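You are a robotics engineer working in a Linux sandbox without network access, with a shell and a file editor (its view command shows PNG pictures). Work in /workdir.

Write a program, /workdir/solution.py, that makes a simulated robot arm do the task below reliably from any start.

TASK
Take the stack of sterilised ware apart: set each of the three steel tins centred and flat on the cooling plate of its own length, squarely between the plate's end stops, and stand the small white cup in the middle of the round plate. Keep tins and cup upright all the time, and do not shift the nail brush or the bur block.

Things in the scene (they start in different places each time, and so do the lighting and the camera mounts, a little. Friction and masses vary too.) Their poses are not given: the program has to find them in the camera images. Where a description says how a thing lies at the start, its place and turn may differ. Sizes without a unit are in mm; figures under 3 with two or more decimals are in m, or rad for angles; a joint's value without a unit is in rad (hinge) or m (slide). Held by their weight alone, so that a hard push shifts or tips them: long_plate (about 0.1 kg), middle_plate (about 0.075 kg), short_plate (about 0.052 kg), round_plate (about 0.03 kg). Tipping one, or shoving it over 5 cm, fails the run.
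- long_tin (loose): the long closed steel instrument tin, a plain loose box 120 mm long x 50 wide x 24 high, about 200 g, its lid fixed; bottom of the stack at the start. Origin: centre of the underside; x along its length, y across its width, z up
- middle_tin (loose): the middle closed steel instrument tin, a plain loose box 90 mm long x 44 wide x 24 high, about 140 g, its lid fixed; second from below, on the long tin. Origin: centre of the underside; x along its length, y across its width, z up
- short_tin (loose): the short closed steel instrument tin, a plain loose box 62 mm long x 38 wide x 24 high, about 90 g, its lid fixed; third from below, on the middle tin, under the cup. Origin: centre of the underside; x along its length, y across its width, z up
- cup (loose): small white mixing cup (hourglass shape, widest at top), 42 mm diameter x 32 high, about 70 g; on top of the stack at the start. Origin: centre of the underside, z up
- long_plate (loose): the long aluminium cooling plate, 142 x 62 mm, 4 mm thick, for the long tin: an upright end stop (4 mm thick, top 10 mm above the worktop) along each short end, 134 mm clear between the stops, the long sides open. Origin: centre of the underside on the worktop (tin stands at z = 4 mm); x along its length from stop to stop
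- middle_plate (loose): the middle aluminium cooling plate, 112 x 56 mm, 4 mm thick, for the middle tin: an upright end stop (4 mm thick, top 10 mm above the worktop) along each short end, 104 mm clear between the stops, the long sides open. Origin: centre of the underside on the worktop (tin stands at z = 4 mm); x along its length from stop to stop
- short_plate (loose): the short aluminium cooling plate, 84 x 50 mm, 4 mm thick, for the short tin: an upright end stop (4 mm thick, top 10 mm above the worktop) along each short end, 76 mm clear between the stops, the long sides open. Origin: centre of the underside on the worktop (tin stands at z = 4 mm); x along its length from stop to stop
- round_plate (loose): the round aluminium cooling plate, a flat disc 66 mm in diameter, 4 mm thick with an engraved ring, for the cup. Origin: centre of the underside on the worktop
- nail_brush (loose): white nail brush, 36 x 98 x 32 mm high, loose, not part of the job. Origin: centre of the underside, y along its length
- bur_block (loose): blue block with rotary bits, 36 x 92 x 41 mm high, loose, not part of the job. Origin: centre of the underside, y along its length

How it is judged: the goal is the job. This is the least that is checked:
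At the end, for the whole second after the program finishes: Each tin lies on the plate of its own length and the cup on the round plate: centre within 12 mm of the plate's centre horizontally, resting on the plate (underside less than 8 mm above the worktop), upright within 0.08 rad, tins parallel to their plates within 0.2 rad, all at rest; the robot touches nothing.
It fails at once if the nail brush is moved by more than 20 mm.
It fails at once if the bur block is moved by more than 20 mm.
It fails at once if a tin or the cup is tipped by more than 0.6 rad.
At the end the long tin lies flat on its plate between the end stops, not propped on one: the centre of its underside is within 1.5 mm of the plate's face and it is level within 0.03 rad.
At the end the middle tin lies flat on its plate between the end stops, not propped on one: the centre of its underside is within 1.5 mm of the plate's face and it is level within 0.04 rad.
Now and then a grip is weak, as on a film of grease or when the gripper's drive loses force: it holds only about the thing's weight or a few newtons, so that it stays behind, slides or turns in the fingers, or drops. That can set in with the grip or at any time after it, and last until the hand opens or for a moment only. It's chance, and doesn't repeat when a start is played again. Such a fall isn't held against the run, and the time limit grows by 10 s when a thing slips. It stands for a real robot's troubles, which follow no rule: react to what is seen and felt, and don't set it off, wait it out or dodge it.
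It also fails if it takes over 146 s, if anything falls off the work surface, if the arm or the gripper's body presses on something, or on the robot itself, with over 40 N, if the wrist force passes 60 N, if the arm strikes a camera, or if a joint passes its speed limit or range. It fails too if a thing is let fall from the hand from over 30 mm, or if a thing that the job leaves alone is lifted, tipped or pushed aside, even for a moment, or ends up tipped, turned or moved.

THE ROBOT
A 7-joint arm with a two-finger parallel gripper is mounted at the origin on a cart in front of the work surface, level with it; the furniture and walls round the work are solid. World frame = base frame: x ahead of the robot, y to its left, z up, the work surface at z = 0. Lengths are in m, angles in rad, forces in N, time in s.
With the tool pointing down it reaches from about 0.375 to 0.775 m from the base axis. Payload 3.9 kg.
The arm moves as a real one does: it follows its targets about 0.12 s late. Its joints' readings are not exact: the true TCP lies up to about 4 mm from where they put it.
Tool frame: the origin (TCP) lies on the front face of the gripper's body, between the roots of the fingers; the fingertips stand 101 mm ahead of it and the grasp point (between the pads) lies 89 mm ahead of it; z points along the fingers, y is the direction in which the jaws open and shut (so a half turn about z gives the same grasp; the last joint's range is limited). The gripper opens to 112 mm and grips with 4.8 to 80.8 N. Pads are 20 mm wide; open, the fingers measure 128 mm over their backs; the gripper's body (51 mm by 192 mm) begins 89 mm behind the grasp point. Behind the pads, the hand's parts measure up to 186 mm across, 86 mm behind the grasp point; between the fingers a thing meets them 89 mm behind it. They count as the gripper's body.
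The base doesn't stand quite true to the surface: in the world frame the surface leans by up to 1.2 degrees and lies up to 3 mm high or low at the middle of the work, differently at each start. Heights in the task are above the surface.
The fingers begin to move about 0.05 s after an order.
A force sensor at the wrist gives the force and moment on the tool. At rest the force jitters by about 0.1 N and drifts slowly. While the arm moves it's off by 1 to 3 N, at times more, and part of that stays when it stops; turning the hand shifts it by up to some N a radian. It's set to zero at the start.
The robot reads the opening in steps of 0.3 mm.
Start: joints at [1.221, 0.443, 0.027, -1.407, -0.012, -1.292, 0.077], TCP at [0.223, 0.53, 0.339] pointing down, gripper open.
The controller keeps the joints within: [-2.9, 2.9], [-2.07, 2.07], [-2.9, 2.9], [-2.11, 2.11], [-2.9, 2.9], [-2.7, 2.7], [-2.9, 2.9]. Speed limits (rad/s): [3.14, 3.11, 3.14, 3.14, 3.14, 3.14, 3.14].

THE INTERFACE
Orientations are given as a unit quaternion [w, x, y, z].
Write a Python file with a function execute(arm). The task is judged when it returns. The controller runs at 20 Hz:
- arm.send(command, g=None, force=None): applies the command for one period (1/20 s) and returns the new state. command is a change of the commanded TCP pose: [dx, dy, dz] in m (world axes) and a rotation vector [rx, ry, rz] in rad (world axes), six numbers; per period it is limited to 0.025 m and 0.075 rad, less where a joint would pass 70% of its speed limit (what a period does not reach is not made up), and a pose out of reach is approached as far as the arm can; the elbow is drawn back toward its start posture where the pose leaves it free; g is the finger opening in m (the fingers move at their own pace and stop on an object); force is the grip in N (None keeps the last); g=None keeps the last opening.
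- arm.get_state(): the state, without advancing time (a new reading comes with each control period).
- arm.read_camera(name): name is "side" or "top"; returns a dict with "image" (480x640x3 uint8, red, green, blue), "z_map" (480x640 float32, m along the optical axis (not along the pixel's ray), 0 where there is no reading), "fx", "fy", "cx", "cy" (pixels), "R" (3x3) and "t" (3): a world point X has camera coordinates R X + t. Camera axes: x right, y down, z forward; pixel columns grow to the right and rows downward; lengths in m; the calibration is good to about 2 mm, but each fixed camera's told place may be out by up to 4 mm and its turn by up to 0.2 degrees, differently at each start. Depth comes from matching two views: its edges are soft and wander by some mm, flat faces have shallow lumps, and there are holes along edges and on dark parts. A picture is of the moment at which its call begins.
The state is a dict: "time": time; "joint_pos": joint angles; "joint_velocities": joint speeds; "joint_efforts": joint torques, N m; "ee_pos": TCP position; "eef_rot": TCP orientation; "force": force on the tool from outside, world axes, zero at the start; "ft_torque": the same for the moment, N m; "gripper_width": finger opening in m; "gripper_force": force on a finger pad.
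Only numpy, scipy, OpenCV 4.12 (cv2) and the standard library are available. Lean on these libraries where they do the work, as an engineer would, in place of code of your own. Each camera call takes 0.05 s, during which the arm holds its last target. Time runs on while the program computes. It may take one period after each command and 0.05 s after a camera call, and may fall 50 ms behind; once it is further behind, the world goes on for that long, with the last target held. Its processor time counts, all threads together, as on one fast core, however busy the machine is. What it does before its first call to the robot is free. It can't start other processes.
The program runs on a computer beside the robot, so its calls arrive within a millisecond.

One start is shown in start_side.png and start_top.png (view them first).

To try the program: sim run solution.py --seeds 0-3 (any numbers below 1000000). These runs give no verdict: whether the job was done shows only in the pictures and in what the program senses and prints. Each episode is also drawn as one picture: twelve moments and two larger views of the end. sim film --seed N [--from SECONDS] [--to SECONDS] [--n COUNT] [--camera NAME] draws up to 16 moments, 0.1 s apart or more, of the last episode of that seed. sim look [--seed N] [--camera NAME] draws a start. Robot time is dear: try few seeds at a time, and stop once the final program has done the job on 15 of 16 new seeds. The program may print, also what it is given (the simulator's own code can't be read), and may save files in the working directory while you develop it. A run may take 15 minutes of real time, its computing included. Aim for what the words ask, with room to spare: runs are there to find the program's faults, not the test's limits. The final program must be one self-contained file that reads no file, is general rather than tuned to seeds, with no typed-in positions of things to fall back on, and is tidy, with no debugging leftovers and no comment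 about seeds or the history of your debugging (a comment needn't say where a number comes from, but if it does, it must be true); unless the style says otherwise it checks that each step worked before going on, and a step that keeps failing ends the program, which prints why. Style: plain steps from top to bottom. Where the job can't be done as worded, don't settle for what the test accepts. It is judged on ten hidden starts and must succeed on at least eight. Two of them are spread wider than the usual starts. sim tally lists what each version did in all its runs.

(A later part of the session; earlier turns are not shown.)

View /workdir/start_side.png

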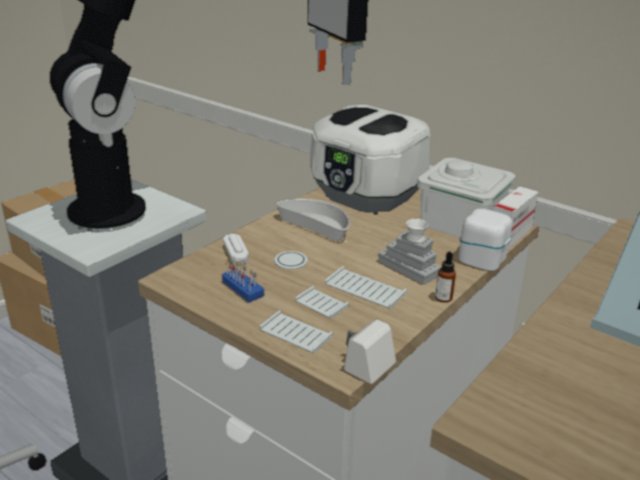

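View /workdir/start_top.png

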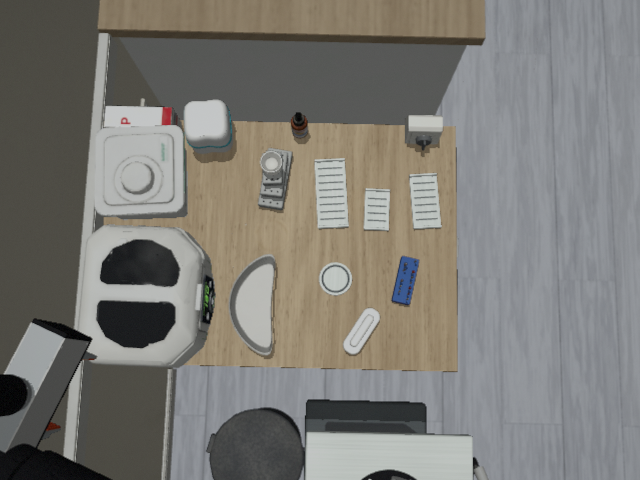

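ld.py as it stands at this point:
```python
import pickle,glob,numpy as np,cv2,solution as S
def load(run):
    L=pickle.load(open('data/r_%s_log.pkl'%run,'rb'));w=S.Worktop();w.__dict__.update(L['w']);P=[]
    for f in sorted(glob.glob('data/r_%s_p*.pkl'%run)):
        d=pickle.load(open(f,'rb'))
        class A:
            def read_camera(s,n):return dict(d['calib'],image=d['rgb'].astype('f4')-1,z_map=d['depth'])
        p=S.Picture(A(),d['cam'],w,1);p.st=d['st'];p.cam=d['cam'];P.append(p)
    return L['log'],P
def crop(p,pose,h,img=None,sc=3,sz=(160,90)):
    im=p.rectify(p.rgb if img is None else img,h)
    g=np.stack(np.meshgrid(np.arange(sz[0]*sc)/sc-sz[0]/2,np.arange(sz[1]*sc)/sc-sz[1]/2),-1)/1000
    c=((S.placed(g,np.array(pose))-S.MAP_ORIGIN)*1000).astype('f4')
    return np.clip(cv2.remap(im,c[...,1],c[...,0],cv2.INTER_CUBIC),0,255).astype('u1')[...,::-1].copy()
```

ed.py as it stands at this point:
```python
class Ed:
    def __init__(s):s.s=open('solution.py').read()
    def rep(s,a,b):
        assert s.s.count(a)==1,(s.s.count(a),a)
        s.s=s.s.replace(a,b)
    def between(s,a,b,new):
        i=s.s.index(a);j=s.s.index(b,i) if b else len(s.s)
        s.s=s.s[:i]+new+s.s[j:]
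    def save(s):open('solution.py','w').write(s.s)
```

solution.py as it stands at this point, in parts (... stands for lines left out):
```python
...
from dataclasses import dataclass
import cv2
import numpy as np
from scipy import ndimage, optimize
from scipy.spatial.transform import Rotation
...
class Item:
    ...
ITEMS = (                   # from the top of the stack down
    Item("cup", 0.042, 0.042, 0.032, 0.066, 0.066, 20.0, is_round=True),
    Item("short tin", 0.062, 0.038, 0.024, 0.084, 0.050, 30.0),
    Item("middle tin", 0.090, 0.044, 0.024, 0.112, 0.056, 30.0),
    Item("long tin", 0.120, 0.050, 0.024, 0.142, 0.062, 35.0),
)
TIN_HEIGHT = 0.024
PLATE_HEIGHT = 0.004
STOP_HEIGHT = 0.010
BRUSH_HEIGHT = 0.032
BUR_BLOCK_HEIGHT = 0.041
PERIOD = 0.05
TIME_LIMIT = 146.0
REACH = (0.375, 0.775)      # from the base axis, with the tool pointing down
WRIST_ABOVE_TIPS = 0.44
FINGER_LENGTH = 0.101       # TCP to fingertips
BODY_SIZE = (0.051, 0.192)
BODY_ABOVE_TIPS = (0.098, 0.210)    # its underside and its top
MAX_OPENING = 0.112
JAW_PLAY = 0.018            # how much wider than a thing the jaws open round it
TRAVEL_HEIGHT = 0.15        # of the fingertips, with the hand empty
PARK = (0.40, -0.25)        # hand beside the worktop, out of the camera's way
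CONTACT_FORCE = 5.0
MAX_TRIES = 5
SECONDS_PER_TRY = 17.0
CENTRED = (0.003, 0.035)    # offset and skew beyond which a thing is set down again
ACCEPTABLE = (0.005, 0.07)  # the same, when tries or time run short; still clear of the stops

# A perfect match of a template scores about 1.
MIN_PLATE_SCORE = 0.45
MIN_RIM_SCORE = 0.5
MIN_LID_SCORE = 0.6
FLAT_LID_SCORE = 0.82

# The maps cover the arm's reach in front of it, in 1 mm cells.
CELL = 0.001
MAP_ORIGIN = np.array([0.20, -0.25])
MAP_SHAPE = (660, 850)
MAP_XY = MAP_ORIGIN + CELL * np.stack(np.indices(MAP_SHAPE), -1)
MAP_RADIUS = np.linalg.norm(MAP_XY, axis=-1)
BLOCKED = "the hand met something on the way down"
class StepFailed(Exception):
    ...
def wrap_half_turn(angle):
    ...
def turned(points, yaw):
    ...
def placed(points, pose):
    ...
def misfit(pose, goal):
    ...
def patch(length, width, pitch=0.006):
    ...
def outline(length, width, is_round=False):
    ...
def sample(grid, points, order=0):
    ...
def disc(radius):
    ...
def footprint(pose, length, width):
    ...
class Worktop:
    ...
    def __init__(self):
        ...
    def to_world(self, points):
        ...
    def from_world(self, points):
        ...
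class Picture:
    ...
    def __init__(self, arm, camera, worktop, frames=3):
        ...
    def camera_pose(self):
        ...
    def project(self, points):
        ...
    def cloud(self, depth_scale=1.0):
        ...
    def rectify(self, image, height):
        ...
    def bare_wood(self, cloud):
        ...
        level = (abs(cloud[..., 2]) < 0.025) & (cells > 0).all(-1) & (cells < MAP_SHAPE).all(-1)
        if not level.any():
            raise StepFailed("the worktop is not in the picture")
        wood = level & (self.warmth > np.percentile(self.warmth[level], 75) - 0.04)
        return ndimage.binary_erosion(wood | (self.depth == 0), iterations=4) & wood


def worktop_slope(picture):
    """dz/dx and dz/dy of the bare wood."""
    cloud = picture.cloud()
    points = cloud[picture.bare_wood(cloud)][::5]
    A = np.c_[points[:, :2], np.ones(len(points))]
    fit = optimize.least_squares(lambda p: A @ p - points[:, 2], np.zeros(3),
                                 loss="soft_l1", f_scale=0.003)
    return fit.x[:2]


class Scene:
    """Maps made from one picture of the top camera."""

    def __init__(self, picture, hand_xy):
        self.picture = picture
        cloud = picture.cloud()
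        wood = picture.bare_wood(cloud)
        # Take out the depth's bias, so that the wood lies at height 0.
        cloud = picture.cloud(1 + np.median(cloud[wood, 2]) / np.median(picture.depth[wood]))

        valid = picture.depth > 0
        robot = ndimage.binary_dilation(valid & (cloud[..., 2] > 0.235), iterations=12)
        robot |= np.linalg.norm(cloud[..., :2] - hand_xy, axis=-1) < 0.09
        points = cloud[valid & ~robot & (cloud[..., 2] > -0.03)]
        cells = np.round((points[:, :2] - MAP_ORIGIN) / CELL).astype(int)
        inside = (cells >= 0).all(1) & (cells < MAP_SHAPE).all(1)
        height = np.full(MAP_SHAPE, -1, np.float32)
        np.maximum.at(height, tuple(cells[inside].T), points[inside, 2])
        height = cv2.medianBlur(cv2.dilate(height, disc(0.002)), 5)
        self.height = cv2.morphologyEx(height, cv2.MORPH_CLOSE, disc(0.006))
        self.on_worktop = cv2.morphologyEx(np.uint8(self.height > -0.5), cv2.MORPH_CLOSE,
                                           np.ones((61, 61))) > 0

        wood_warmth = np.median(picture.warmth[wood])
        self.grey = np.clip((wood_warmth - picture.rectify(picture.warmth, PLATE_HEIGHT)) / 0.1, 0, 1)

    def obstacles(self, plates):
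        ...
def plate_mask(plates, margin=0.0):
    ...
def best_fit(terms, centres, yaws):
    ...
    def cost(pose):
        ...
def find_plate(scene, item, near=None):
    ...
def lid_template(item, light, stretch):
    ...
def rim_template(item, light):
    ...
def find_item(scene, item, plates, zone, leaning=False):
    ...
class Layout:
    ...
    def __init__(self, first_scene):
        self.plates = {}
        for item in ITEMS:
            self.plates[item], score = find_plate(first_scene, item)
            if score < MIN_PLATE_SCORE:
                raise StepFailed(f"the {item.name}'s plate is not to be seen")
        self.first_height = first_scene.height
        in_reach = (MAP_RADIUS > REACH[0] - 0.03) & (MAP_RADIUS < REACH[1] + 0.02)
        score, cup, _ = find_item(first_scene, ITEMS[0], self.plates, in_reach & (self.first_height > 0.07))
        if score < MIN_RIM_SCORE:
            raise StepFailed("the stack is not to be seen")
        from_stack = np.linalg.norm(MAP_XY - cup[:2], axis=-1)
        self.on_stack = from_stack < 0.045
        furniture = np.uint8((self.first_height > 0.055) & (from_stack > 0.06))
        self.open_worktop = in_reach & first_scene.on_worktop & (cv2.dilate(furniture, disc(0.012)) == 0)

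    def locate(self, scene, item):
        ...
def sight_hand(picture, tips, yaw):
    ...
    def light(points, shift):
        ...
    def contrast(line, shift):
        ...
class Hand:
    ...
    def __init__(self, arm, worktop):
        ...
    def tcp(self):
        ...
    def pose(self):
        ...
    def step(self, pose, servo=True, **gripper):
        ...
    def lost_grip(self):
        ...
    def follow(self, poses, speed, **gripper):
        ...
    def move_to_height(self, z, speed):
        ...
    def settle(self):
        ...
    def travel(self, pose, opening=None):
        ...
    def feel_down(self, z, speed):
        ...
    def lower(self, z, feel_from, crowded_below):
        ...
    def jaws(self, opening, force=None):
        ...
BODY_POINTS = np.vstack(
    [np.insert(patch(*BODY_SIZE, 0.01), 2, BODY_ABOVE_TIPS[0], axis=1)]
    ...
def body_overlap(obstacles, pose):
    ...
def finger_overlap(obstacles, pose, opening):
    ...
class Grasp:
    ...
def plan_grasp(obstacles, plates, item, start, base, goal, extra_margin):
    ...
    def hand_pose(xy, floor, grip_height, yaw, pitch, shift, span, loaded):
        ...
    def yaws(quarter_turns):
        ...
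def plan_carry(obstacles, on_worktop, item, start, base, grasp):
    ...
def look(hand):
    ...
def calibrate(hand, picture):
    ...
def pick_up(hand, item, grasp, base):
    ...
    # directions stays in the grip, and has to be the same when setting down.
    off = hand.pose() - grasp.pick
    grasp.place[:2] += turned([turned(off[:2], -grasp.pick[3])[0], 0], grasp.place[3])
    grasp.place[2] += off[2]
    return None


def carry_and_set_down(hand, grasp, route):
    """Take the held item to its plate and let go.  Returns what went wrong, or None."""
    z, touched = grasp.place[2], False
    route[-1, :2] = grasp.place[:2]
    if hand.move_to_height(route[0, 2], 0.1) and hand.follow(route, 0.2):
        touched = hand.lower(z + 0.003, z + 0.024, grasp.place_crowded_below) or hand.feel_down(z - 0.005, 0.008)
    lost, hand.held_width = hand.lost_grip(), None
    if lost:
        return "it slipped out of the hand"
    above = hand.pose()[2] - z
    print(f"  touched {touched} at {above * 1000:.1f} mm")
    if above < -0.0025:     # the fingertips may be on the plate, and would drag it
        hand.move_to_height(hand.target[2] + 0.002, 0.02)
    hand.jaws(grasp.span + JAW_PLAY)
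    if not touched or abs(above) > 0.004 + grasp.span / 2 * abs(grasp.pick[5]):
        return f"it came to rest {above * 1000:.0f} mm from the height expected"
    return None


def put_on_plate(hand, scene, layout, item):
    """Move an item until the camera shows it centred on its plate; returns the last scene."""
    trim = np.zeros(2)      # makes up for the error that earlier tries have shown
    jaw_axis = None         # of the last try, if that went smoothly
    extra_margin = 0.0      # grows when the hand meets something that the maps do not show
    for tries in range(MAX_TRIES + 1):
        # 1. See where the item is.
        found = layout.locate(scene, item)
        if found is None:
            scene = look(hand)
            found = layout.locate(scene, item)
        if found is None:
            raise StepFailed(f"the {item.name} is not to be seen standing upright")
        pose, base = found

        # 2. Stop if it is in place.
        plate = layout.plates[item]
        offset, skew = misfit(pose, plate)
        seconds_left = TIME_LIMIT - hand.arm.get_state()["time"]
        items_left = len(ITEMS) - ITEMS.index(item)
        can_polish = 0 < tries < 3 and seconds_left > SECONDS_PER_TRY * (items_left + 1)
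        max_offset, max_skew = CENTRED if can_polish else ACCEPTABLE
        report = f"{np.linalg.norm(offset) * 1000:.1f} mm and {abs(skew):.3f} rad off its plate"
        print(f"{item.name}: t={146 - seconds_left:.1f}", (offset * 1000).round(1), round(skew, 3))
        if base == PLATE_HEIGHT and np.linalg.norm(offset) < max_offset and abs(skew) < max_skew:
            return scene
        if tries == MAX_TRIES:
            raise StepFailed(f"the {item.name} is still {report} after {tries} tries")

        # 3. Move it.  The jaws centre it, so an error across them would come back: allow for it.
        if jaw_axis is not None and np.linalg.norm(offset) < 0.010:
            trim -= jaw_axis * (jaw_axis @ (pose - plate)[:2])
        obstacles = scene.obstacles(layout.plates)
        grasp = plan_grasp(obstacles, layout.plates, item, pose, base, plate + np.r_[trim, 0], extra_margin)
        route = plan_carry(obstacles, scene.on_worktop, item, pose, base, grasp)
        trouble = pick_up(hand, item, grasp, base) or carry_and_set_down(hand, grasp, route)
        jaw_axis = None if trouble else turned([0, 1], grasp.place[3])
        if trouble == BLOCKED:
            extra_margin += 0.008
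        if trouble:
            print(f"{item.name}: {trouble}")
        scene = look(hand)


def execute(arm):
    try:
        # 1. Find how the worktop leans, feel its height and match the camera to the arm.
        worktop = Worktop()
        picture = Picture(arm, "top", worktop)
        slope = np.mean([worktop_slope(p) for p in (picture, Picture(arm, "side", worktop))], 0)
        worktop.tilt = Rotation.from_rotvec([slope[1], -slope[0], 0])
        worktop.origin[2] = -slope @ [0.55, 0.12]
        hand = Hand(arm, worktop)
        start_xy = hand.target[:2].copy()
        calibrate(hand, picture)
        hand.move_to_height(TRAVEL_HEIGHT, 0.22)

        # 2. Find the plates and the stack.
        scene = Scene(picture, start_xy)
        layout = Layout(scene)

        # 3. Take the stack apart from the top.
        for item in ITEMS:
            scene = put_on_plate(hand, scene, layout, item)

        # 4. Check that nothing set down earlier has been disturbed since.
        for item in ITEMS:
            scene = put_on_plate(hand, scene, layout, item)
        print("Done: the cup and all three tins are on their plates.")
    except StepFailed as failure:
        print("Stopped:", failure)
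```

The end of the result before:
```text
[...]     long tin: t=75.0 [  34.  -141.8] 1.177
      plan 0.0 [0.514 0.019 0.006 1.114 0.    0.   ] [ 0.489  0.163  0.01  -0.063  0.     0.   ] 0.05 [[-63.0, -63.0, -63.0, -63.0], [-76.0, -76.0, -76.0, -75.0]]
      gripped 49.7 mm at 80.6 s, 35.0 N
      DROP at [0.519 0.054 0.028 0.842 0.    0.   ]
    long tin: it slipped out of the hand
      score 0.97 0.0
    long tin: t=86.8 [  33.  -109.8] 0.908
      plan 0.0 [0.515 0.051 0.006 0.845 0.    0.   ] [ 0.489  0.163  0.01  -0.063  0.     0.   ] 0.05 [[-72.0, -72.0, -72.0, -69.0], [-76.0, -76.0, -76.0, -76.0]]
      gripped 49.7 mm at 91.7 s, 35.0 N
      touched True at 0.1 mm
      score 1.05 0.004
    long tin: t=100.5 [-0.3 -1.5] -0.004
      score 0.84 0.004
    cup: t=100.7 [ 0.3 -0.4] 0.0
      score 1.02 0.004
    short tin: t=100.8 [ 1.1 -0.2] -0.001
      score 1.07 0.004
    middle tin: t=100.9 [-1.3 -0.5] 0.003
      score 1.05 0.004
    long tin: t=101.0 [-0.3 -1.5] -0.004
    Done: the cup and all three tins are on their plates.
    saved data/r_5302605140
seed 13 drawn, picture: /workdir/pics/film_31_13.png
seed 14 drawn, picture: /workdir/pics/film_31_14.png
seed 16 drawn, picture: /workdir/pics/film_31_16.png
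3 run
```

```bash
cd /workdir; cat > t11.py <<'E'
from ld import *
log,P=load('5249215727');o=[crop(P[3],[.6,-.02,0],.036,sc=5,sz=(128,100))]
L=S.Layout(S.Scene(P[0],(.22,.53)));sc=S.Scene(P[3],S.PARK);print(S.find_item(sc,S.ITEMS[0],L.plates,L.open_worktop&(abs(sc.height-L.first_height)>.012)),L.plates[S.ITEMS[0]])
print((S.sample(sc.height,np.array([.59,-.02])+S.patch(.06,.06,.0061)).reshape(11,11)*1000).round())
log,P=load('5298663107');print([round(p.st['time'],1) for p in P])
k=[i for i,p in enumerate(P) if 82<p.st['time']<85]
o+=[crop(P[i],[.539,.057,0],.024,sc=4,sz=(160,125)) for i in k]
cv2.imwrite('m.png',np.vstack([np.hstack(o),np.hstack([P[i].rgb[...,::-1].clip(0,255).astype('u1') for i in [k[0]]+k])]))
for i in k:
    sc=S.Scene(P[i],S.PARK);print((S.sample(cv2.blur(sc.height,(11,11)),np.array([.539,.057])+S.patch(.03,.03,.0061)).reshape(6,6)*1000).round())
E
python3 t11.py
```

View /workdir/m.png

```text
(np.float64(0.39600175619125366), array([ 0.54418636, -0.04342261,  0.        ]), np.float64(0.0)) [ 0.62123078 -0.02889619  0.        ]
[[32. 25. 15.  8.  5.  5.  8.  8.  8.  8.  8.]
 [30. 28. 15.  8.  7.  8. 10.  9.  9.  9. 10.]
 [27. 25. 13.  8.  7.  8.  9. 10.  9.  9. 10.]
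 [17. 14.  8.  4.  5.  7.  9. 10.  9.  9. 10.]
 [ 3.  2.  1.  1.  3.  5.  8. 10.  9. 10. 11.]
 [ 0. -0. -0. -0.  1.  4.  6.  8.  8.  9.  9.]
 [ 0. -0. -1. -0. -0.  0.  4.  8.  7.  9.  9.]
 [ 3.  0. -1. -0. -0. -0.  0.  4.  7.  7.  6.]
 [ 3.  2.  0.  1. -0.  0.  1.  2.  3.  3.  3.]
 [ 3.  3.  2.  1.  1.  1.  2.  1.  1.  2.  3.]
 [ 3.  5.  5.  3.  2.  2.  2.  1.  1.  1.  0.]]
[0.0, 0.1, 3.7, 18.4, 33.2, 46.7, 58.5, 71.7, 83.1, 84.3, 97.4]
[[25. 27. 28. 28. 29. 29.]
 [28. 28. 28. 29. 29. 28.]
 [29. 28. 28. 29. 28. 28.]
 [28. 28. 28. 28. 28. 27.]
 [27. 27. 28. 28. 27. 26.]
 [27. 27. 26. 25. 24. 22.]]
[[23. 25. 27. 28. 28. 28.]
 [26. 27. 27. 27. 27. 28.]
 [26. 26. 27. 27. 26. 27.]
 [26. 25. 26. 26. 26. 26.]
 [25. 25. 26. 26. 25. 24.]
 [25. 25. 25. 24. 22. 20.]]
```

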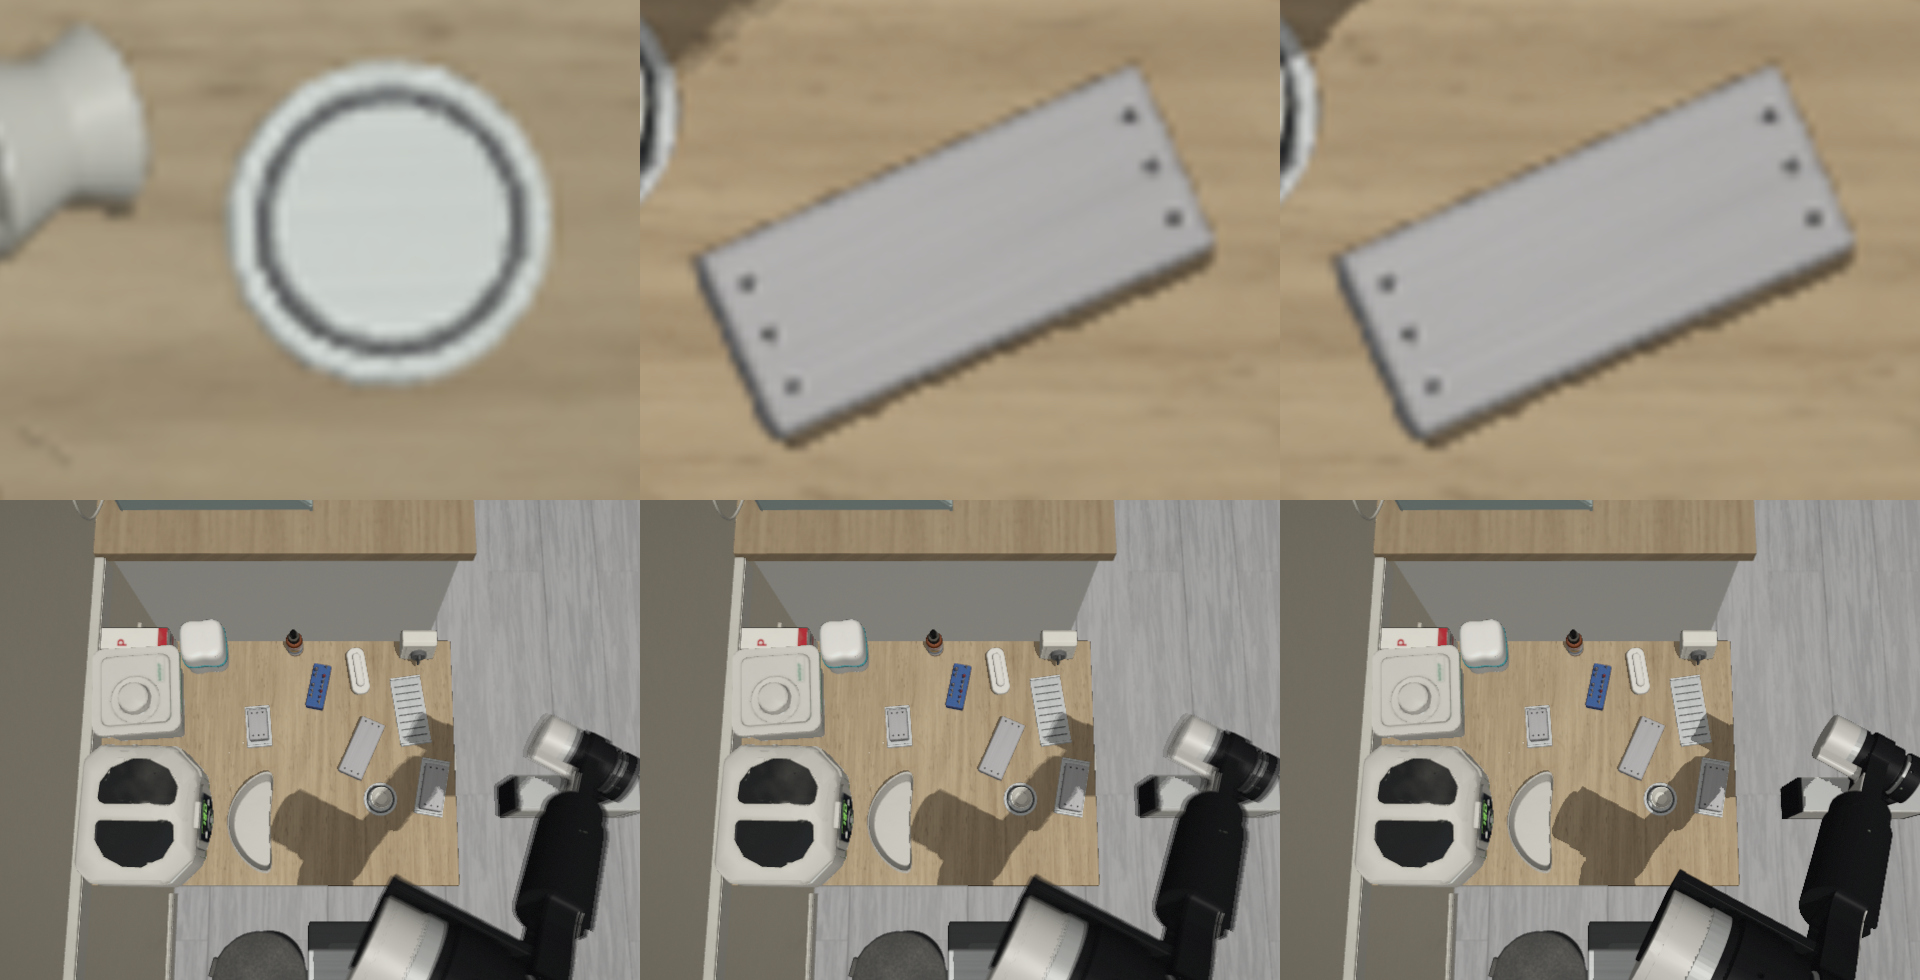

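```bash
cd /workdir; python3 - <<'E'
import re
from ed import Ed
e=Ed()
e.rep('''        self.on_stack = from_stack < 0.045
''','''        lumps, _ = ndimage.label(self.first_height > PLATE_READS_BELOW)
        self.on_stack = (lumps == sample(lumps, [cup[:2]])[0]) & (from_stack < 0.07)
''')
e.s=e.s.replace("> 0.013,","> PLATE_READS_BELOW,").replace("< 0.013))","< PLATE_READS_BELOW))")
e.rep("cloud[..., 2] > 0.235","cloud[..., 2] > ROBOT_READS_ABOVE")
e.rep("# A perfect match","""# Heights in the depth picture, its lumps included.
PLATE_READS_BELOW = 0.013
ROBOT_READS_ABOVE = 0.235

# A perfect match""")
e.between("def worktop_slope","class Scene",'''def worktop_plane(picture):
    """Slope (dz/dx, dz/dy) and middle (x, y) of the bare wood."""
    cloud = picture.cloud()
    points = cloud[picture.bare_wood(cloud)][::5]
    A = np.c_[points[:, :2], np.ones(len(points))]
    fit = optimize.least_squares(lambda p: A @ p - points[:, 2], np.zeros(3),
                                 loss="soft_l1", f_scale=0.003)
    return fit.x[:2], points[:, :2].mean(0)


''')
e.between("def carry_and_set_down","def put_on_plate",'''def carry_and_lower(hand, route, pose, crowded_below):
    """Carry the held item along a route and lower it until it rests on something.
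    Returns how far above the given hand pose that was."""
    route = np.vstack([route[:-1], np.r_[pose[:2], route[-1, 2:]]])
    if hand.move_to_height(route[0, 2], 0.1) and hand.follow(route, 0.2):
        if not hand.lower(pose[2] + 0.003, pose[2] + 0.024, crowded_below):
            hand.feel_down(pose[2] - 0.005, 0.008)
    return hand.pose()[2] - pose[2]


def set_down(hand, grasp, route):
    """Take the held item to its plate and let go.  Returns what went wrong, or None."""
    above = carry_and_lower(hand, route, grasp.place, grasp.place_crowded_below)
    blocked = above > 0.012 and grasp.place_crowded_below > grasp.place[2] and not hand.lost_grip()
    if blocked:             # the body may be what is resting: put the item back, do not drop it
        above = carry_and_lower(hand, route[::-1], grasp.pick, grasp.pick_crowded_below)
    lost, hand.held_width = hand.lost_grip(), None
    if lost:
        return "it slipped out of the hand"
    if above < -0.0025:     # the fingertips may be on the plate, and would drag it
        hand.move_to_height(hand.target[2] + 0.002, 0.02)
    hand.jaws(grasp.span + JAW_PLAY)
    if blocked:
        return BLOCKED
    if abs(above) > 0.004 + grasp.span / 2 * abs(grasp.pick[5]):
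        return f"it seems to have shifted in the fingers, as it came to rest {above * 1000:+.0f} mm off"
    return None


''')
e.rep("carry_and_set_down(hand, grasp, route)\n","set_down(hand, grasp, route)\n")
e.s=re.sub(r'\n *print\(f?"  .*','',e.s)
e.rep('''        print(f"{item.name}: t={146 - seconds_left:.1f}", (offset * 1000).round(1), round(skew, 3))
''','')
e.rep('''        if base == PLATE_HEIGHT and np.linalg.norm(offset) < max_offset and abs(skew) < max_skew:
''','''        if base == PLATE_HEIGHT and np.linalg.norm(offset) < max_offset and abs(skew) < max_skew:
            print(f"{item.name}: in place, {report}")
''')
e.rep("rad off its plate\"","rad off its plate's centre\"")
e.rep("""        if jaw_axis is not None and""","""        if tries:
            print(f"{item.name}: {report}, trying again")
        if jaw_axis is not None and""")
e.between("        slope = np.mean([worktop_slope","        hand = Hand(",'''        slope, middle = np.mean([worktop_plane(p) for p in (picture, Picture(arm, "side", worktop))], 0)
        worktop.tilt = Rotation.from_rotvec([slope[1], -slope[0], 0])
        worktop.origin[2] = -slope @ middle
''')
e.save()
E
cat solution.py
```

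```text
"""Take the stack apart: the cup goes on the round plate, each tin on its own plate.

All planning is done in the worktop's frame: x and y as in the world, z the height
above the worktop.  Shapes are measured in the top camera's colour picture; depth
only gives rough heights.  A flat pose is an array [x, y, yaw].
"""
from dataclasses import dataclass

import cv2
import numpy as np
from scipy import ndimage, optimize
from scipy.spatial.transform import Rotation

cv2.setNumThreads(1)


@dataclass(frozen=True)
class Item:
    name: str
    length: float
    width: float
    height: float
    plate_length: float
    plate_width: float
    grip_force: float
    is_round: bool = False


ITEMS = (                   # from the top of the stack down
    Item("cup", 0.042, 0.042, 0.032, 0.066, 0.066, 20.0, is_round=True),
    Item("short tin", 0.062, 0.038, 0.024, 0.084, 0.050, 30.0),
    Item("middle tin", 0.090, 0.044, 0.024, 0.112, 0.056, 30.0),
    Item("long tin", 0.120, 0.050, 0.024, 0.142, 0.062, 35.0),
)
TIN_HEIGHT = 0.024
PLATE_HEIGHT = 0.004
STOP_HEIGHT = 0.010
BRUSH_HEIGHT = 0.032
BUR_BLOCK_HEIGHT = 0.041

PERIOD = 0.05
TIME_LIMIT = 146.0
REACH = (0.375, 0.775)      # from the base axis, with the tool pointing down
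WRIST_ABOVE_TIPS = 0.44
FINGER_LENGTH = 0.101       # TCP to fingertips
BODY_SIZE = (0.051, 0.192)
BODY_ABOVE_TIPS = (0.098, 0.210)    # its underside and its top
MAX_OPENING = 0.112
JAW_PLAY = 0.018            # how much wider than a thing the jaws open round it
TRAVEL_HEIGHT = 0.15        # of the fingertips, with the hand empty
PARK = (0.40, -0.25)        # hand beside the worktop, out of the camera's way
CONTACT_FORCE = 5.0
MAX_TRIES = 5
SECONDS_PER_TRY = 17.0
CENTRED = (0.003, 0.035)    # offset and skew beyond which a thing is set down again
ACCEPTABLE = (0.005, 0.07)  # the same, when tries or time run short; still clear of the stops

# Heights in the depth picture, its lumps included.
PLATE_READS_BELOW = 0.013
ROBOT_READS_ABOVE = 0.235

# A perfect match of a template scores about 1.
MIN_PLATE_SCORE = 0.45
MIN_RIM_SCORE = 0.5
MIN_LID_SCORE = 0.6
FLAT_LID_SCORE = 0.82

# The maps cover the arm's reach in front of it, in 1 mm cells.
CELL = 0.001
MAP_ORIGIN = np.array([0.20, -0.25])
MAP_SHAPE = (660, 850)
MAP_XY = MAP_ORIGIN + CELL * np.stack(np.indices(MAP_SHAPE), -1)
MAP_RADIUS = np.linalg.norm(MAP_XY, axis=-1)


BLOCKED = "the hand met something on the way down"


class StepFailed(Exception):
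    """A step of the job did not work and is not worth another try."""


# ---------------------------------------------------------------- plane geometry

def wrap_half_turn(angle):
    return (angle + np.pi / 2) % np.pi - np.pi / 2


def turned(points, yaw):
    c, s = np.cos(yaw), np.sin(yaw)
    return np.asarray(points) @ np.array([[c, s], [-s, c]])


def placed(points, pose):
    return turned(points, pose[2]) + pose[:2]


def misfit(pose, goal):
    """Offset (along and across the goal) and skew of a pose from a goal."""
    return turned(pose[:2] - goal[:2], -goal[2]), wrap_half_turn(pose[2] - goal[2])


def patch(length, width, pitch=0.006):
    """Points that cover a centred rectangle."""
    xs, ys = (np.linspace(-d / 2, d / 2, int(d / pitch) + 2) for d in (length, width))
    return np.stack(np.meshgrid(xs, ys), -1).reshape(-1, 2)


def outline(length, width, is_round=False):
    """Points along a centred rectangle or circle."""
    if is_round:
        a = np.linspace(0, 2 * np.pi, 48, endpoint=False)
        return length / 2 * np.c_[np.cos(a), np.sin(a)]
    s, one = np.linspace(-0.9, 0.9, 16), np.ones(16)
    unit = np.r_[np.c_[s, one], np.c_[s, -one], np.c_[one, s], np.c_[-one, s]]
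    return unit * [length / 2, width / 2]


def sample(grid, points, order=0):
    """Values of a map at worktop points."""
    cells = (np.asarray(points) - MAP_ORIGIN) / CELL
    return ndimage.map_coordinates(grid, np.moveaxis(cells, -1, 0), order=order, mode="nearest")


def disc(radius):
    size = 2 * round(radius / CELL) + 1
    return cv2.getStructuringElement(cv2.MORPH_ELLIPSE, (size, size))


def footprint(pose, length, width):
    """Mask of the map cells under a rectangle."""
    corners = placed(np.array([[1, 1], [1, -1], [-1, -1], [-1, 1]]) * [length / 2, width / 2], pose)
    cells = np.round((corners - MAP_ORIGIN) / CELL).astype(np.int32)
    return cv2.fillConvexPoly(np.zeros(MAP_SHAPE, np.uint8), cells[:, ::-1].copy(), 1) > 0


# ---------------------------------------------------------------- seeing

class Worktop:
    """The worktop's frame in the arm's coordinates, and the top camera's error."""

    def __init__(self):
        self.tilt = Rotation.identity()
        self.origin = np.zeros(3)
        self.camera_shift = np.zeros(3)

    def to_world(self, points):
        return self.tilt.apply(points) + self.origin

    def from_world(self, points):
        return self.tilt.inv().apply(points - self.origin)


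class Picture:
    """The mean of a few frames of one camera."""

    def __init__(self, arm, camera, worktop, frames=3):
        shots = [arm.read_camera(camera) for _ in range(frames)]
        self.calib, self.worktop = shots[0], worktop
        self.rgb = np.mean([s["image"] for s in shots], 0, dtype=np.float32) + 1
        depths = np.array([s["z_map"] for s in shots])
        self.depth = depths.sum(0) / np.maximum((depths > 0).sum(0), 1)
        self.log_light = np.log(self.rgb.sum(-1))
        # Red minus blue: about 0.11 on the wood, lit or shaded, and near 0 on the ware.
        self.warmth = (self.rgb[..., 0] - self.rgb[..., 2]) / self.rgb.sum(-1)

    def camera_pose(self):
        """R and t that take worktop coordinates to the camera's."""
        R, top = self.calib["R"], self.worktop
        return R @ top.tilt.as_matrix(), R @ (top.origin + top.camera_shift) + self.calib["t"]

    def project(self, points):
        R, t = self.camera_pose()
        p, c = points @ R.T + t, self.calib
        return p[..., :2] / p[..., 2:] * [c["fx"], c["fy"]] + [c["cx"], c["cy"]]

    def cloud(self, depth_scale=1.0):
        R, t = self.camera_pose()
        c, (v, u) = self.calib, np.indices(self.depth.shape)
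        rays = np.stack([(u - c["cx"]) / c["fx"], (v - c["cy"]) / c["fy"], np.ones(u.shape)], -1)
        return (rays * (depth_scale * self.depth)[..., None] - t) @ R

    def rectify(self, image, height):
        """An image layer as a map of the plane at the given height."""
        corners = np.array([[0, 0], [0, 500], [500, 0], [500, 500]], np.float32)
        pixels = self.project(np.c_[MAP_ORIGIN + CELL * corners[:, ::-1], np.full(4, height)])
        warp = cv2.getPerspectiveTransform(corners, pixels.astype(np.float32))
        return cv2.warpPerspective(image, warp, MAP_SHAPE[::-1], borderMode=cv2.BORDER_REPLICATE,
                                   flags=cv2.INTER_CUBIC | cv2.WARP_INVERSE_MAP)

    def bare_wood(self, cloud):
        """Mask of the pixels that show the worktop itself, within the maps."""
        cells = (cloud[..., :2] - MAP_ORIGIN) / CELL
        level = (abs(cloud[..., 2]) < 0.025) & (cells > 0).all(-1) & (cells < MAP_SHAPE).all(-1)
        if not level.any():
            raise StepFailed("the worktop is not in the picture")
        wood = level & (self.warmth > np.percentile(self.warmth[level], 75) - 0.04)
        return ndimage.binary_erosion(wood | (self.depth == 0), iterations=4) & wood


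def worktop_plane(picture):
    """Slope (dz/dx, dz/dy) and middle (x, y) of the bare wood."""
    cloud = picture.cloud()
    points = cloud[picture.bare_wood(cloud)][::5]
    A = np.c_[points[:, :2], np.ones(len(points))]
    fit = optimize.least_squares(lambda p: A @ p - points[:, 2], np.zeros(3),
                                 loss="soft_l1", f_scale=0.003)
    return fit.x[:2], points[:, :2].mean(0)


class Scene:
    """Maps made from one picture of the top camera."""

    def __init__(self, picture, hand_xy):
        self.picture = picture
        cloud = picture.cloud()
        wood = picture.bare_wood(cloud)
        # Take out the depth's bias, so that the wood lies at height 0.
        cloud = picture.cloud(1 + np.median(cloud[wood, 2]) / np.median(picture.depth[wood]))

        valid = picture.depth > 0
        robot = ndimage.binary_dilation(valid & (cloud[..., 2] > ROBOT_READS_ABOVE), iterations=12)
        robot |= np.linalg.norm(cloud[..., :2] - hand_xy, axis=-1) < 0.09
        points = cloud[valid & ~robot & (cloud[..., 2] > -0.03)]
        cells = np.round((points[:, :2] - MAP_ORIGIN) / CELL).astype(int)
        inside = (cells >= 0).all(1) & (cells < MAP_SHAPE).all(1)
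        height = np.full(MAP_SHAPE, -1, np.float32)
        np.maximum.at(height, tuple(cells[inside].T), points[inside, 2])
        height = cv2.medianBlur(cv2.dilate(height, disc(0.002)), 5)
        self.height = cv2.morphologyEx(height, cv2.MORPH_CLOSE, disc(0.006))
        self.on_worktop = cv2.morphologyEx(np.uint8(self.height > -0.5), cv2.MORPH_CLOSE,
                                           np.ones((61, 61))) > 0

        wood_warmth = np.median(picture.warmth[wood])
        self.grey = np.clip((wood_warmth - picture.rectify(picture.warmth, PLATE_HEIGHT)) / 0.1, 0, 1)

    def obstacles(self, plates):
        """Heights of everything that stands higher than the plates."""
        heights = np.where(self.height > PLATE_READS_BELOW, self.height, 0).astype(np.float32)
        # The depth rounds off small things and misses thin walls and the burs; colour shows them.
        inland = cv2.erode(np.uint8(self.on_worktop), np.ones((25, 25))) > 0
        not_wood = np.uint8((self.grey > 0.6) & inland & ~plate_mask(plates, margin=0.005))
        blue = np.uint8(self.picture.rectify(self.picture.warmth, 0.02) < -0.17)
        for mask, at_least in ((not_wood, BRUSH_HEIGHT), (blue, BUR_BLOCK_HEIGHT)):
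            heights = np.maximum(heights, np.float32(at_least) * cv2.morphologyEx(mask, cv2.MORPH_OPEN, disc(0.003)))
        return heights


def plate_mask(plates, margin=0.0):
    mask = np.zeros(MAP_SHAPE, bool)
    for item, pose in plates.items():
        mask |= footprint(pose, item.plate_length + 2 * margin, item.plate_width + 2 * margin)
    return mask


def best_fit(terms, centres, yaws):
    """The pose at which a template scores highest, and that score.

    The template is a list of (map, points, weight); its score is the weighted sum of
    each map's mean under its points.
    """
    centres = MAP_XY[::2, ::2][centres[::2, ::2]]
    if len(centres) == 0:
        return None, -np.inf
    starts = np.round((centres - MAP_ORIGIN) / CELL).astype(int) @ [MAP_SHAPE[1], 1]
    scores = np.zeros((len(yaws), len(centres)), np.float32)
    for row, yaw in zip(scores, yaws):
        for grid, points, weight in terms:
            steps = np.round(turned(points, yaw) / CELL).astype(int) @ [MAP_SHAPE[1], 1]
            row += weight * grid.take(steps[:, None] + starts, mode="clip").mean(0)
    i, j = np.unravel_index(scores.argmax(), scores.shape)

    def cost(pose):
        return -sum(w * sample(grid, placed(points, pose), 1).mean() for grid, points, w in terms)

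    start = np.r_[centres[j], yaws[i]]
    simplex = np.vstack([start, start + np.diag([0.001, 0.001, 0.02])])
    fit = optimize.minimize(cost, start, method="Nelder-Mead",
                            options=dict(initial_simplex=simplex, xatol=1e-4, fatol=1e-3))
    return np.r_[fit.x[:2], 0.0 if len(yaws) == 1 else wrap_half_turn(fit.x[2])], -fit.fun


def find_plate(scene, item, near=None):
    """Pose of an item's plate: a low grey shape of the right size with wood round it."""
    length, width = item.plate_length, item.plate_width
    terms = [(scene.grey, outline(length - 0.003, width - 0.003, item.is_round), 1),
             (scene.grey, outline(length + 0.003, width + 0.003, item.is_round), -1)]
    if near is None:
        low_grey = np.uint8((scene.grey > 0.5) & (abs(scene.height) < 0.018))
        centres = cv2.erode(low_grey, disc(width / 2 - 0.006)) > 0
        yaws = np.arange(0, np.pi, 0.06)
    else:
        centres = footprint(near, 0.06, 0.06)
        yaws = near[2] + np.arange(-0.5, 0.51, 0.05)
    pose, score = best_fit(terms, centres, [0.0] if item.is_round else yaws)
    return pose, score


def lid_template(item, light, stretch):
    """A lid is a plain rectangle with a row of three dark holes near each end."""
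    ring = [(0, 4), (0, -4), (4, 0), (-4, 0), (3, 3), (3, -3), (-3, 3), (-3, -3)]
    darkest_round = np.min([np.roll(light, shift, (0, 1)) for shift in ring], 0)
    holes = cv2.GaussianBlur(np.clip((darkest_round - light) / 0.25, 0, 1), (0, 0), 0.7)
    edges = np.clip(cv2.morphologyEx(light, cv2.MORPH_GRADIENT, disc(0.001)) / 0.15, 0, 1)
    rows = [(x * (item.length / 2 - 0.008), y * 0.28 * item.width) for x in (-1, 1) for y in (-1, 0, 1)]
    return [(holes, np.array(rows) * stretch, 0.9),
            (edges, outline(item.length, item.width)[::2] * stretch, 0.3),
            (edges, patch(item.length - 0.03, item.width - 0.012, 0.012) * stretch, -0.3)]


def rim_template(item, light):
    """The cup's rim is a thin ring, brighter than what lies to either side, with no
    other bright line inside it."""
    radius, terms = item.width / 2 - 0.001, []
    for angle in np.arange(8) * np.pi / 8:
        step = 2 * np.array([np.sin(angle), np.cos(angle)])
        sides = [cv2.warpAffine(light, np.c_[np.eye(2), sign * step], MAP_SHAPE[::-1],
                                borderMode=cv2.BORDER_REPLICATE) for sign in (1, -1)]
        ridge = np.clip((light - (sides[0] + sides[1]) / 2) / 0.05, -1, 1)
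        arc = angle + np.array([-0.13, 0, 0.13])
        points = radius * np.c_[np.cos(arc), np.sin(arc)]
        terms.append((ridge, np.r_[points, -points], 1 / 8))
    lines = np.clip(cv2.morphologyEx(light, cv2.MORPH_TOPHAT, disc(0.002)) / 0.06, 0, 1)
    inside = patch(item.width, item.width, 0.003)
    return terms + [(lines, inside[np.linalg.norm(inside, axis=1) < radius - 0.0035], -1.0)]


def find_item(scene, item, plates, zone, leaning=False):
    """Score and pose of an item within a zone of the map, and the height of its underside.

    It is sought on the worktop, on a plate and on up to three tins.  A leaning tin is
    also sought between those heights, and foreshortened.
    """
    on_plate = plate_mask(plates)
    top = cv2.blur(scene.height, (11, 11))
    levels = TIN_HEIGHT * (np.arange(0, 2.1, 0.5) if leaning else np.arange(4))
    stretches = [(0.95, 1), (0.88, 1), (0.8, 1), (1, 0.88), (1, 0.75), (0.92, 0.88)] if leaning else [(1, 1)]
    best = (-np.inf, None, None)
    for level in levels:
        for base, region in ((level, ~on_plate), (level + PLATE_HEIGHT, on_plate)):
            # The depth reads the hollow cup about as high as a tin.
            at_level = abs(top - (base + TIN_HEIGHT)) < (0.007 if leaning else 0.012)
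            centres = zone & region & (cv2.erode(np.uint8(at_level), disc(0.003)) > 0)
            if not centres.any():
                continue
            light = scene.picture.rectify(scene.picture.log_light, base + item.height)
< truncated lines 347-525 >
...ening."""
        widths = []
        while len(widths) < 5 or (np.ptp(widths[-3:]) > 0.0005 and len(widths) < 40):
            self.step(self.target, servo=False, g=opening, force=force)
            widths.append(self.state["gripper_width"])
        return widths[-1]


# ---------------------------------------------------------------- planning

BODY_POINTS = np.vstack(
    [np.insert(patch(*BODY_SIZE, 0.01), 2, BODY_ABOVE_TIPS[0], axis=1)]
    + [np.insert(outline(*BODY_SIZE), 2, z, axis=1) for z in np.linspace(*BODY_ABOVE_TIPS, 4)])


def body_overlap(obstacles, pose):
    """How far the gripper's body, at a hand pose, reaches below the obstacles under it."""
    points = Rotation.from_euler("ZYX", pose[3:]).apply(BODY_POINTS) + pose[:3]
    return (sample(obstacles, points[:, :2]) - points[:, 2]).max()


def finger_overlap(obstacles, pose, opening):
    """How far the open fingers, at a hand pose, reach below the obstacles under them."""
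    fingers = np.vstack([patch(0.024, 0.012, 0.004) + [0, side * (opening / 2 + 0.006)] for side in (1, -1)])
    return sample(obstacles, placed(fingers, pose[[0, 1, 3]])).max() - pose[2]


@dataclass
class Grasp:
    pick: np.ndarray        # hand poses
    place: np.ndarray
    span: float             # the item's size between the jaws
    pick_crowded_below: float   # fingertip heights below which the body is beside something tall
    place_crowded_below: float


def plan_grasp(obstacles, plates, item, start, base, goal, extra_margin):
    """How to pick an item up at start and set it down at goal.

    The plain grasp is from straight above, across the middle.  Where the hand has no room
    for that, it grips end to end, off the middle or pitched about the jaws' axis, none of
    which tilts the item.  The last resort is to roll a little away from what is in the way.
    """
    # The nearer the body comes to something tall, the more it costs: the depth's edges
    # are not exact, and solid things can bulge beyond what is seen of them.
    grown, heights = [], cv2.dilate(obstacles, disc(extra_margin))
    for weight in (1000, 600, 250, 75):
        heights = cv2.dilate(heights, disc(0.008))
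        grown.append((heights, weight))
    beside = np.where(footprint(start, item.length + 0.022, item.width + 0.022), 0, obstacles)

    def hand_pose(xy, floor, grip_height, yaw, pitch, shift, span, loaded):
        options = []
        for roll in (0,) if pitch else (0, 0.05, -0.05, 0.1, -0.1, 0.16, -0.16, 0.21, -0.21):
            if not loaded and (span / 2 + 0.015) * abs(roll) > grip_height - 0.003:
                break       # the lower finger would meet the floor
            tips = xy + turned([shift - 0.008 * pitch, 0.006 * roll], yaw)
            z = floor + grip_height + 0.01 * abs(pitch) + loaded * span / 2 * abs(roll)
            pose = np.r_[tips, z, yaw, pitch, roll]
            wrist = np.linalg.norm(tips + WRIST_ABOVE_TIPS * turned([pitch, -roll], yaw))
            cost = 60 * abs(roll) + 1000 * max(REACH[0] - wrist, wrist - REACH[1], 0)
            cost += 1000 * max(finger_overlap(beside, pose, span + JAW_PLAY) - 0.004, 0)
            cost += sum(weight * np.clip(body_overlap(h, pose) + 0.004, 0, 0.02) for h, weight in grown)
            options.append((cost, pose))
            if cost == 0:
                break
        return min(options, key=lambda option: option[0])

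    def yaws(quarter_turns):
        turn = wrap_half_turn(goal[2] - start[2])
        middle = wrap_half_turn(goal[2] - turn / 2 + quarter_turns * np.pi / 2)
        return middle - turn / 2, middle + turn / 2

    # Each choice: cost, yaw at start and goal, shift from the middle, span, and the height
    # of the fingertips above the item's underside.  They must pass over any end stop.
    if item.is_round:
        choices = [(0.5 * abs(yaw), (yaw, yaw), 0.0, item.width, 0.009) for yaw in np.linspace(-1.5, 1.5, 13)]
    else:
        over_plate = (footprint(start, 0.03, item.width + 0.036) & plate_mask(plates)).any()
        lowest = max(0.006, STOP_HEIGHT + 0.002 - base) if over_plate else 0.006
        choices = [(cost + 15 * abs(share), yaws(0), share * item.length, item.width, grip_height)
                   for cost, grip_height in ((0, lowest), (1.5, 0.012))
                   for share in (0, 0.08, -0.08, 0.16, -0.16, 0.24, -0.24)]
        if item.length + JAW_PLAY < MAX_OPENING:
            choices.append((2.0, yaws(1), 0.0, item.length, max(lowest, 0.010)))
    best = (np.inf,)
    for pitch in (0, 0.18, -0.18, 0.32, -0.32):
        for cost, (pick_yaw, place_yaw), shift, span, grip_height in choices:
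            cost += 8 * abs(pitch)
            if cost < best[0]:
                pick_cost, pick = hand_pose(start[:2], base, grip_height, pick_yaw, pitch, shift, span, False)
                place_cost, place = hand_pose(goal[:2], PLATE_HEIGHT, grip_height, place_yaw, pitch, shift, span, True)
                best = min(best, (cost + pick_cost + place_cost, pick, place, span), key=lambda plan: plan[0])
    cost, pick, place, span = best
    return Grasp(pick, place, span, *(p[2] + body_overlap(heights, p) + 0.008 for p in (pick, place)))


def plan_carry(obstacles, on_worktop, item, start, base, grasp):
    """A low route for a held item, round the other things rather than over them."""
    pick, place = grasp.pick, grasp.place
    own = footprint(start, item.length + 0.024, item.width + 0.024)
    obstacles = np.where(own, np.minimum(obstacles, base), obstacles).astype(np.float32)
    near_load = cv2.dilate(obstacles, disc(0.008))
    near_body = cv2.dilate(near_load, disc(0.010), iterations=2)
    near_edge = cv2.dilate(np.uint8(~on_worktop), np.ones((81, 81)))
    in_hand = np.r_[turned(start[:2] - pick[:2], -pick[3]), start[2] - pick[3]]
    load = placed(patch(item.length + 0.02, item.width + 0.02, 0.012), in_hand)

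    share = np.linspace(0, 1, 40)[:, None]
    sideways = turned(place[:2] - pick[:2], np.pi / 2)
    routes = []
    for bow in np.linspace(-0.6, 0.6, 13):
        route = pick + share * (place - pick)
        route[:, :2] += 4 * share * (1 - share) * bow * sideways
        along = np.r_[0, np.cumsum(np.linalg.norm(np.diff(route[:, :2], axis=0), axis=1))]
        under_load = sample(near_load, [placed(load, pose[[0, 1, 3]]) for pose in route]).max(1)
        for_load = np.maximum(under_load, 0.008) + 0.022 + pick[2] - base
        for_body = np.array([pose[2] + body_overlap(near_body, pose) + 0.02 for pose in route])
        route[:, 2] = (np.maximum(for_load, for_body) - 0.8 * abs(along[:, None] - along)).max(1)
        radius = np.linalg.norm(route[:, :2], axis=1)
        astray = (sample(near_edge, route[:, :2]) > 0) | (radius < REACH[0]) | (radius > REACH[1])
        risk = 150 * under_load.mean() + 30 * route[:, 2].mean() + 30 * astray.mean()
        routes.append(((along[-1] + 0.01) * risk, route))
    return min(routes, key=lambda route: route[0])[1]


# ---------------------------------------------------------------- the steps

def look(hand):
    """Take the arm out of the way and map the worktop."""
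    hand.travel(np.r_[PARK, TRAVEL_HEIGHT, 0, 0, 0])
    return Scene(Picture(hand.arm, "top", hand.worktop), PARK)


def calibrate(hand, picture):
    """Feel the worktop's height on a bare spot, and match the camera to the arm there."""
    worktop = hand.worktop
    scene = Scene(picture, hand.target[:2])
    room = CELL * ndimage.distance_transform_edt((scene.grey < 0.5) & (abs(scene.height) < PLATE_READS_BELOW))
    low = cv2.dilate(np.uint8(scene.height > 0.07), np.ones((3, 3)))
    headroom = CELL * ndimage.distance_transform_edt(low == 0)
    off_middle = np.linalg.norm(MAP_XY - MAP_XY[room > 0].mean(0), axis=-1)
    usable = (room > 0.024) & (headroom > 0.12) & (MAP_RADIUS > 0.42) & (MAP_RADIUS < 0.72)
    if not usable.any():
        raise StepFailed("there is no bare spot on which to feel the worktop")
    spot = MAP_XY[usable][off_middle[usable].argmin()]
    yaw = np.arctan2(spot[1], spot[0])      # the body then lies across the forearm, in view
    hand.follow(np.r_[spot, hand.target[2] + 0.03, yaw, 0, 0], 0.38, g=0.0, force=20.0)

    for turn in (0, 0.25, -0.25):
        hand.follow(np.r_[spot, 0.035, yaw + turn, 0, 0], 0.25)
        hand.settle()
        shift = sight_hand(Picture(hand.arm, "top", worktop), hand.pose()[:3], hand.pose()[3])
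        if shift is not None:
            break
    else:
        raise StepFailed("the top camera does not make out the hand")
    worktop.camera_shift[:2] = shift

    hand.move_to_height(0.011, 0.08)
    hand.settle()
    if not hand.feel_down(-0.015, 0.008):
        raise StepFailed("the fingertips do not find the worktop")
    felt = hand.pose()[2]
    worktop.origin[2] += felt
    hand.target[2] -= felt
    print(f"Worktop felt at {felt * 1000:.1f} mm; camera off by {(shift * 1000).round(1)} mm.")


def pick_up(hand, item, grasp, base):
    """Close the hand on an item.  Returns what went wrong, or None."""
    top = base + item.height
    hand.travel(grasp.pick, grasp.span + JAW_PLAY)
    if hand.lower(grasp.pick[2], top + 0.008, grasp.pick_crowded_below):
        if hand.target[2] > grasp.pick[2] + 0.005:
            return BLOCKED
    hand.settle()
    width = hand.jaws(0.0, item.grip_force)
    pad_force = hand.state["gripper_force"]
    if abs(width - grasp.span) > 0.005 or pad_force < item.grip_force / 2:
        hand.jaws(grasp.span + JAW_PLAY)
        return f"bad grip, {pad_force:.0f} N at an opening of {width * 1000:.0f} mm"
    hand.held_width = width

    # The jaws centre the item between them; what the hand is off in the other two
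    # directions stays in the grip, and has to be the same when setting down.
    off = hand.pose() - grasp.pick
    grasp.place[:2] += turned([turned(off[:2], -grasp.pick[3])[0], 0], grasp.place[3])
    grasp.place[2] += off[2]
    return None


def carry_and_lower(hand, route, pose, crowded_below):
    """Carry the held item along a route and lower it until it rests on something.
    Returns how far above the given hand pose that was."""
    route = np.vstack([route[:-1], np.r_[pose[:2], route[-1, 2:]]])
    if hand.move_to_height(route[0, 2], 0.1) and hand.follow(route, 0.2):
        if not hand.lower(pose[2] + 0.003, pose[2] + 0.024, crowded_below):
            hand.feel_down(pose[2] - 0.005, 0.008)
    return hand.pose()[2] - pose[2]


def set_down(hand, grasp, route):
    """Take the held item to its plate and let go.  Returns what went wrong, or None."""
    above = carry_and_lower(hand, route, grasp.place, grasp.place_crowded_below)
    blocked = above > 0.012 and grasp.place_crowded_below > grasp.place[2] and not hand.lost_grip()
    if blocked:             # the body may be what is resting: put the item back, do not drop it
        above = carry_and_lower(hand, route[::-1], grasp.pick, grasp.pick_crowded_below)
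    lost, hand.held_width = hand.lost_grip(), None
    if lost:
        return "it slipped out of the hand"
    if above < -0.0025:     # the fingertips may be on the plate, and would drag it
        hand.move_to_height(hand.target[2] + 0.002, 0.02)
    hand.jaws(grasp.span + JAW_PLAY)
    if blocked:
        return BLOCKED
    if abs(above) > 0.004 + grasp.span / 2 * abs(grasp.pick[5]):
        return f"it seems to have shifted in the fingers, as it came to rest {above * 1000:+.0f} mm off"
    return None


def put_on_plate(hand, scene, layout, item):
    """Move an item until the camera shows it centred on its plate; returns the last scene."""
    trim = np.zeros(2)      # makes up for the error that earlier tries have shown
    jaw_axis = None         # of the last try, if that went smoothly
    extra_margin = 0.0      # grows when the hand meets something that the maps do not show
    for tries in range(MAX_TRIES + 1):
        # 1. See where the item is.
        found = layout.locate(scene, item)
        if found is None:
            scene = look(hand)
            found = layout.locate(scene, item)
        if found is None:
            raise StepFailed(f"the {item.name} is not to be seen standing upright")
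        pose, base = found

        # 2. Stop if it is in place.
        plate = layout.plates[item]
        offset, skew = misfit(pose, plate)
        seconds_left = TIME_LIMIT - hand.arm.get_state()["time"]
        items_left = len(ITEMS) - ITEMS.index(item)
        can_polish = 0 < tries < 3 and seconds_left > SECONDS_PER_TRY * (items_left + 1)
        max_offset, max_skew = CENTRED if can_polish else ACCEPTABLE
        report = f"{np.linalg.norm(offset) * 1000:.1f} mm and {abs(skew):.3f} rad off its plate's centre"
        if base == PLATE_HEIGHT and np.linalg.norm(offset) < max_offset and abs(skew) < max_skew:
            print(f"{item.name}: in place, {report}")
            return scene
        if tries == MAX_TRIES:
            raise StepFailed(f"the {item.name} is still {report} after {tries} tries")

        # 3. Move it.  The jaws centre it, so an error across them would come back: allow for it.
        if tries:
            print(f"{item.name}: {report}, trying again")
        if jaw_axis is not None and np.linalg.norm(offset) < 0.010:
            trim -= jaw_axis * (jaw_axis @ (pose - plate)[:2])
        obstacles = scene.obstacles(layout.plates)
        grasp = plan_grasp(obstacles, layout.plates, item, pose, base, plate + np.r_[trim, 0], extra_margin)
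        route = plan_carry(obstacles, scene.on_worktop, item, pose, base, grasp)
        trouble = pick_up(hand, item, grasp, base) or set_down(hand, grasp, route)
        jaw_axis = None if trouble else turned([0, 1], grasp.place[3])
        if trouble == BLOCKED:
            extra_margin += 0.008
        if trouble:
            print(f"{item.name}: {trouble}")
        scene = look(hand)


def execute(arm):
    try:
        # 1. Find how the worktop leans, feel its height and match the camera to the arm.
        worktop = Worktop()
        picture = Picture(arm, "top", worktop)
        slope, middle = np.mean([worktop_plane(p) for p in (picture, Picture(arm, "side", worktop))], 0)
        worktop.tilt = Rotation.from_rotvec([slope[1], -slope[0], 0])
        worktop.origin[2] = -slope @ middle
        hand = Hand(arm, worktop)
        start_xy = hand.target[:2].copy()
        calibrate(hand, picture)
        hand.move_to_height(TRAVEL_HEIGHT, 0.22)

        # 2. Find the plates and the stack.
        scene = Scene(picture, start_xy)
        layout = Layout(scene)

        # 3. Take the stack apart from the top.
        for item in ITEMS:
            scene = put_on_plate(hand, scene, layout, item)

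        # 4. Check that nothing set down earlier has been disturbed since.
        for item in ITEMS:
            scene = put_on_plate(hand, scene, layout, item)
        print("Done: the cup and all three tins are on their plates.")
    except StepFailed as failure:
        print("Stopped:", failure)
```

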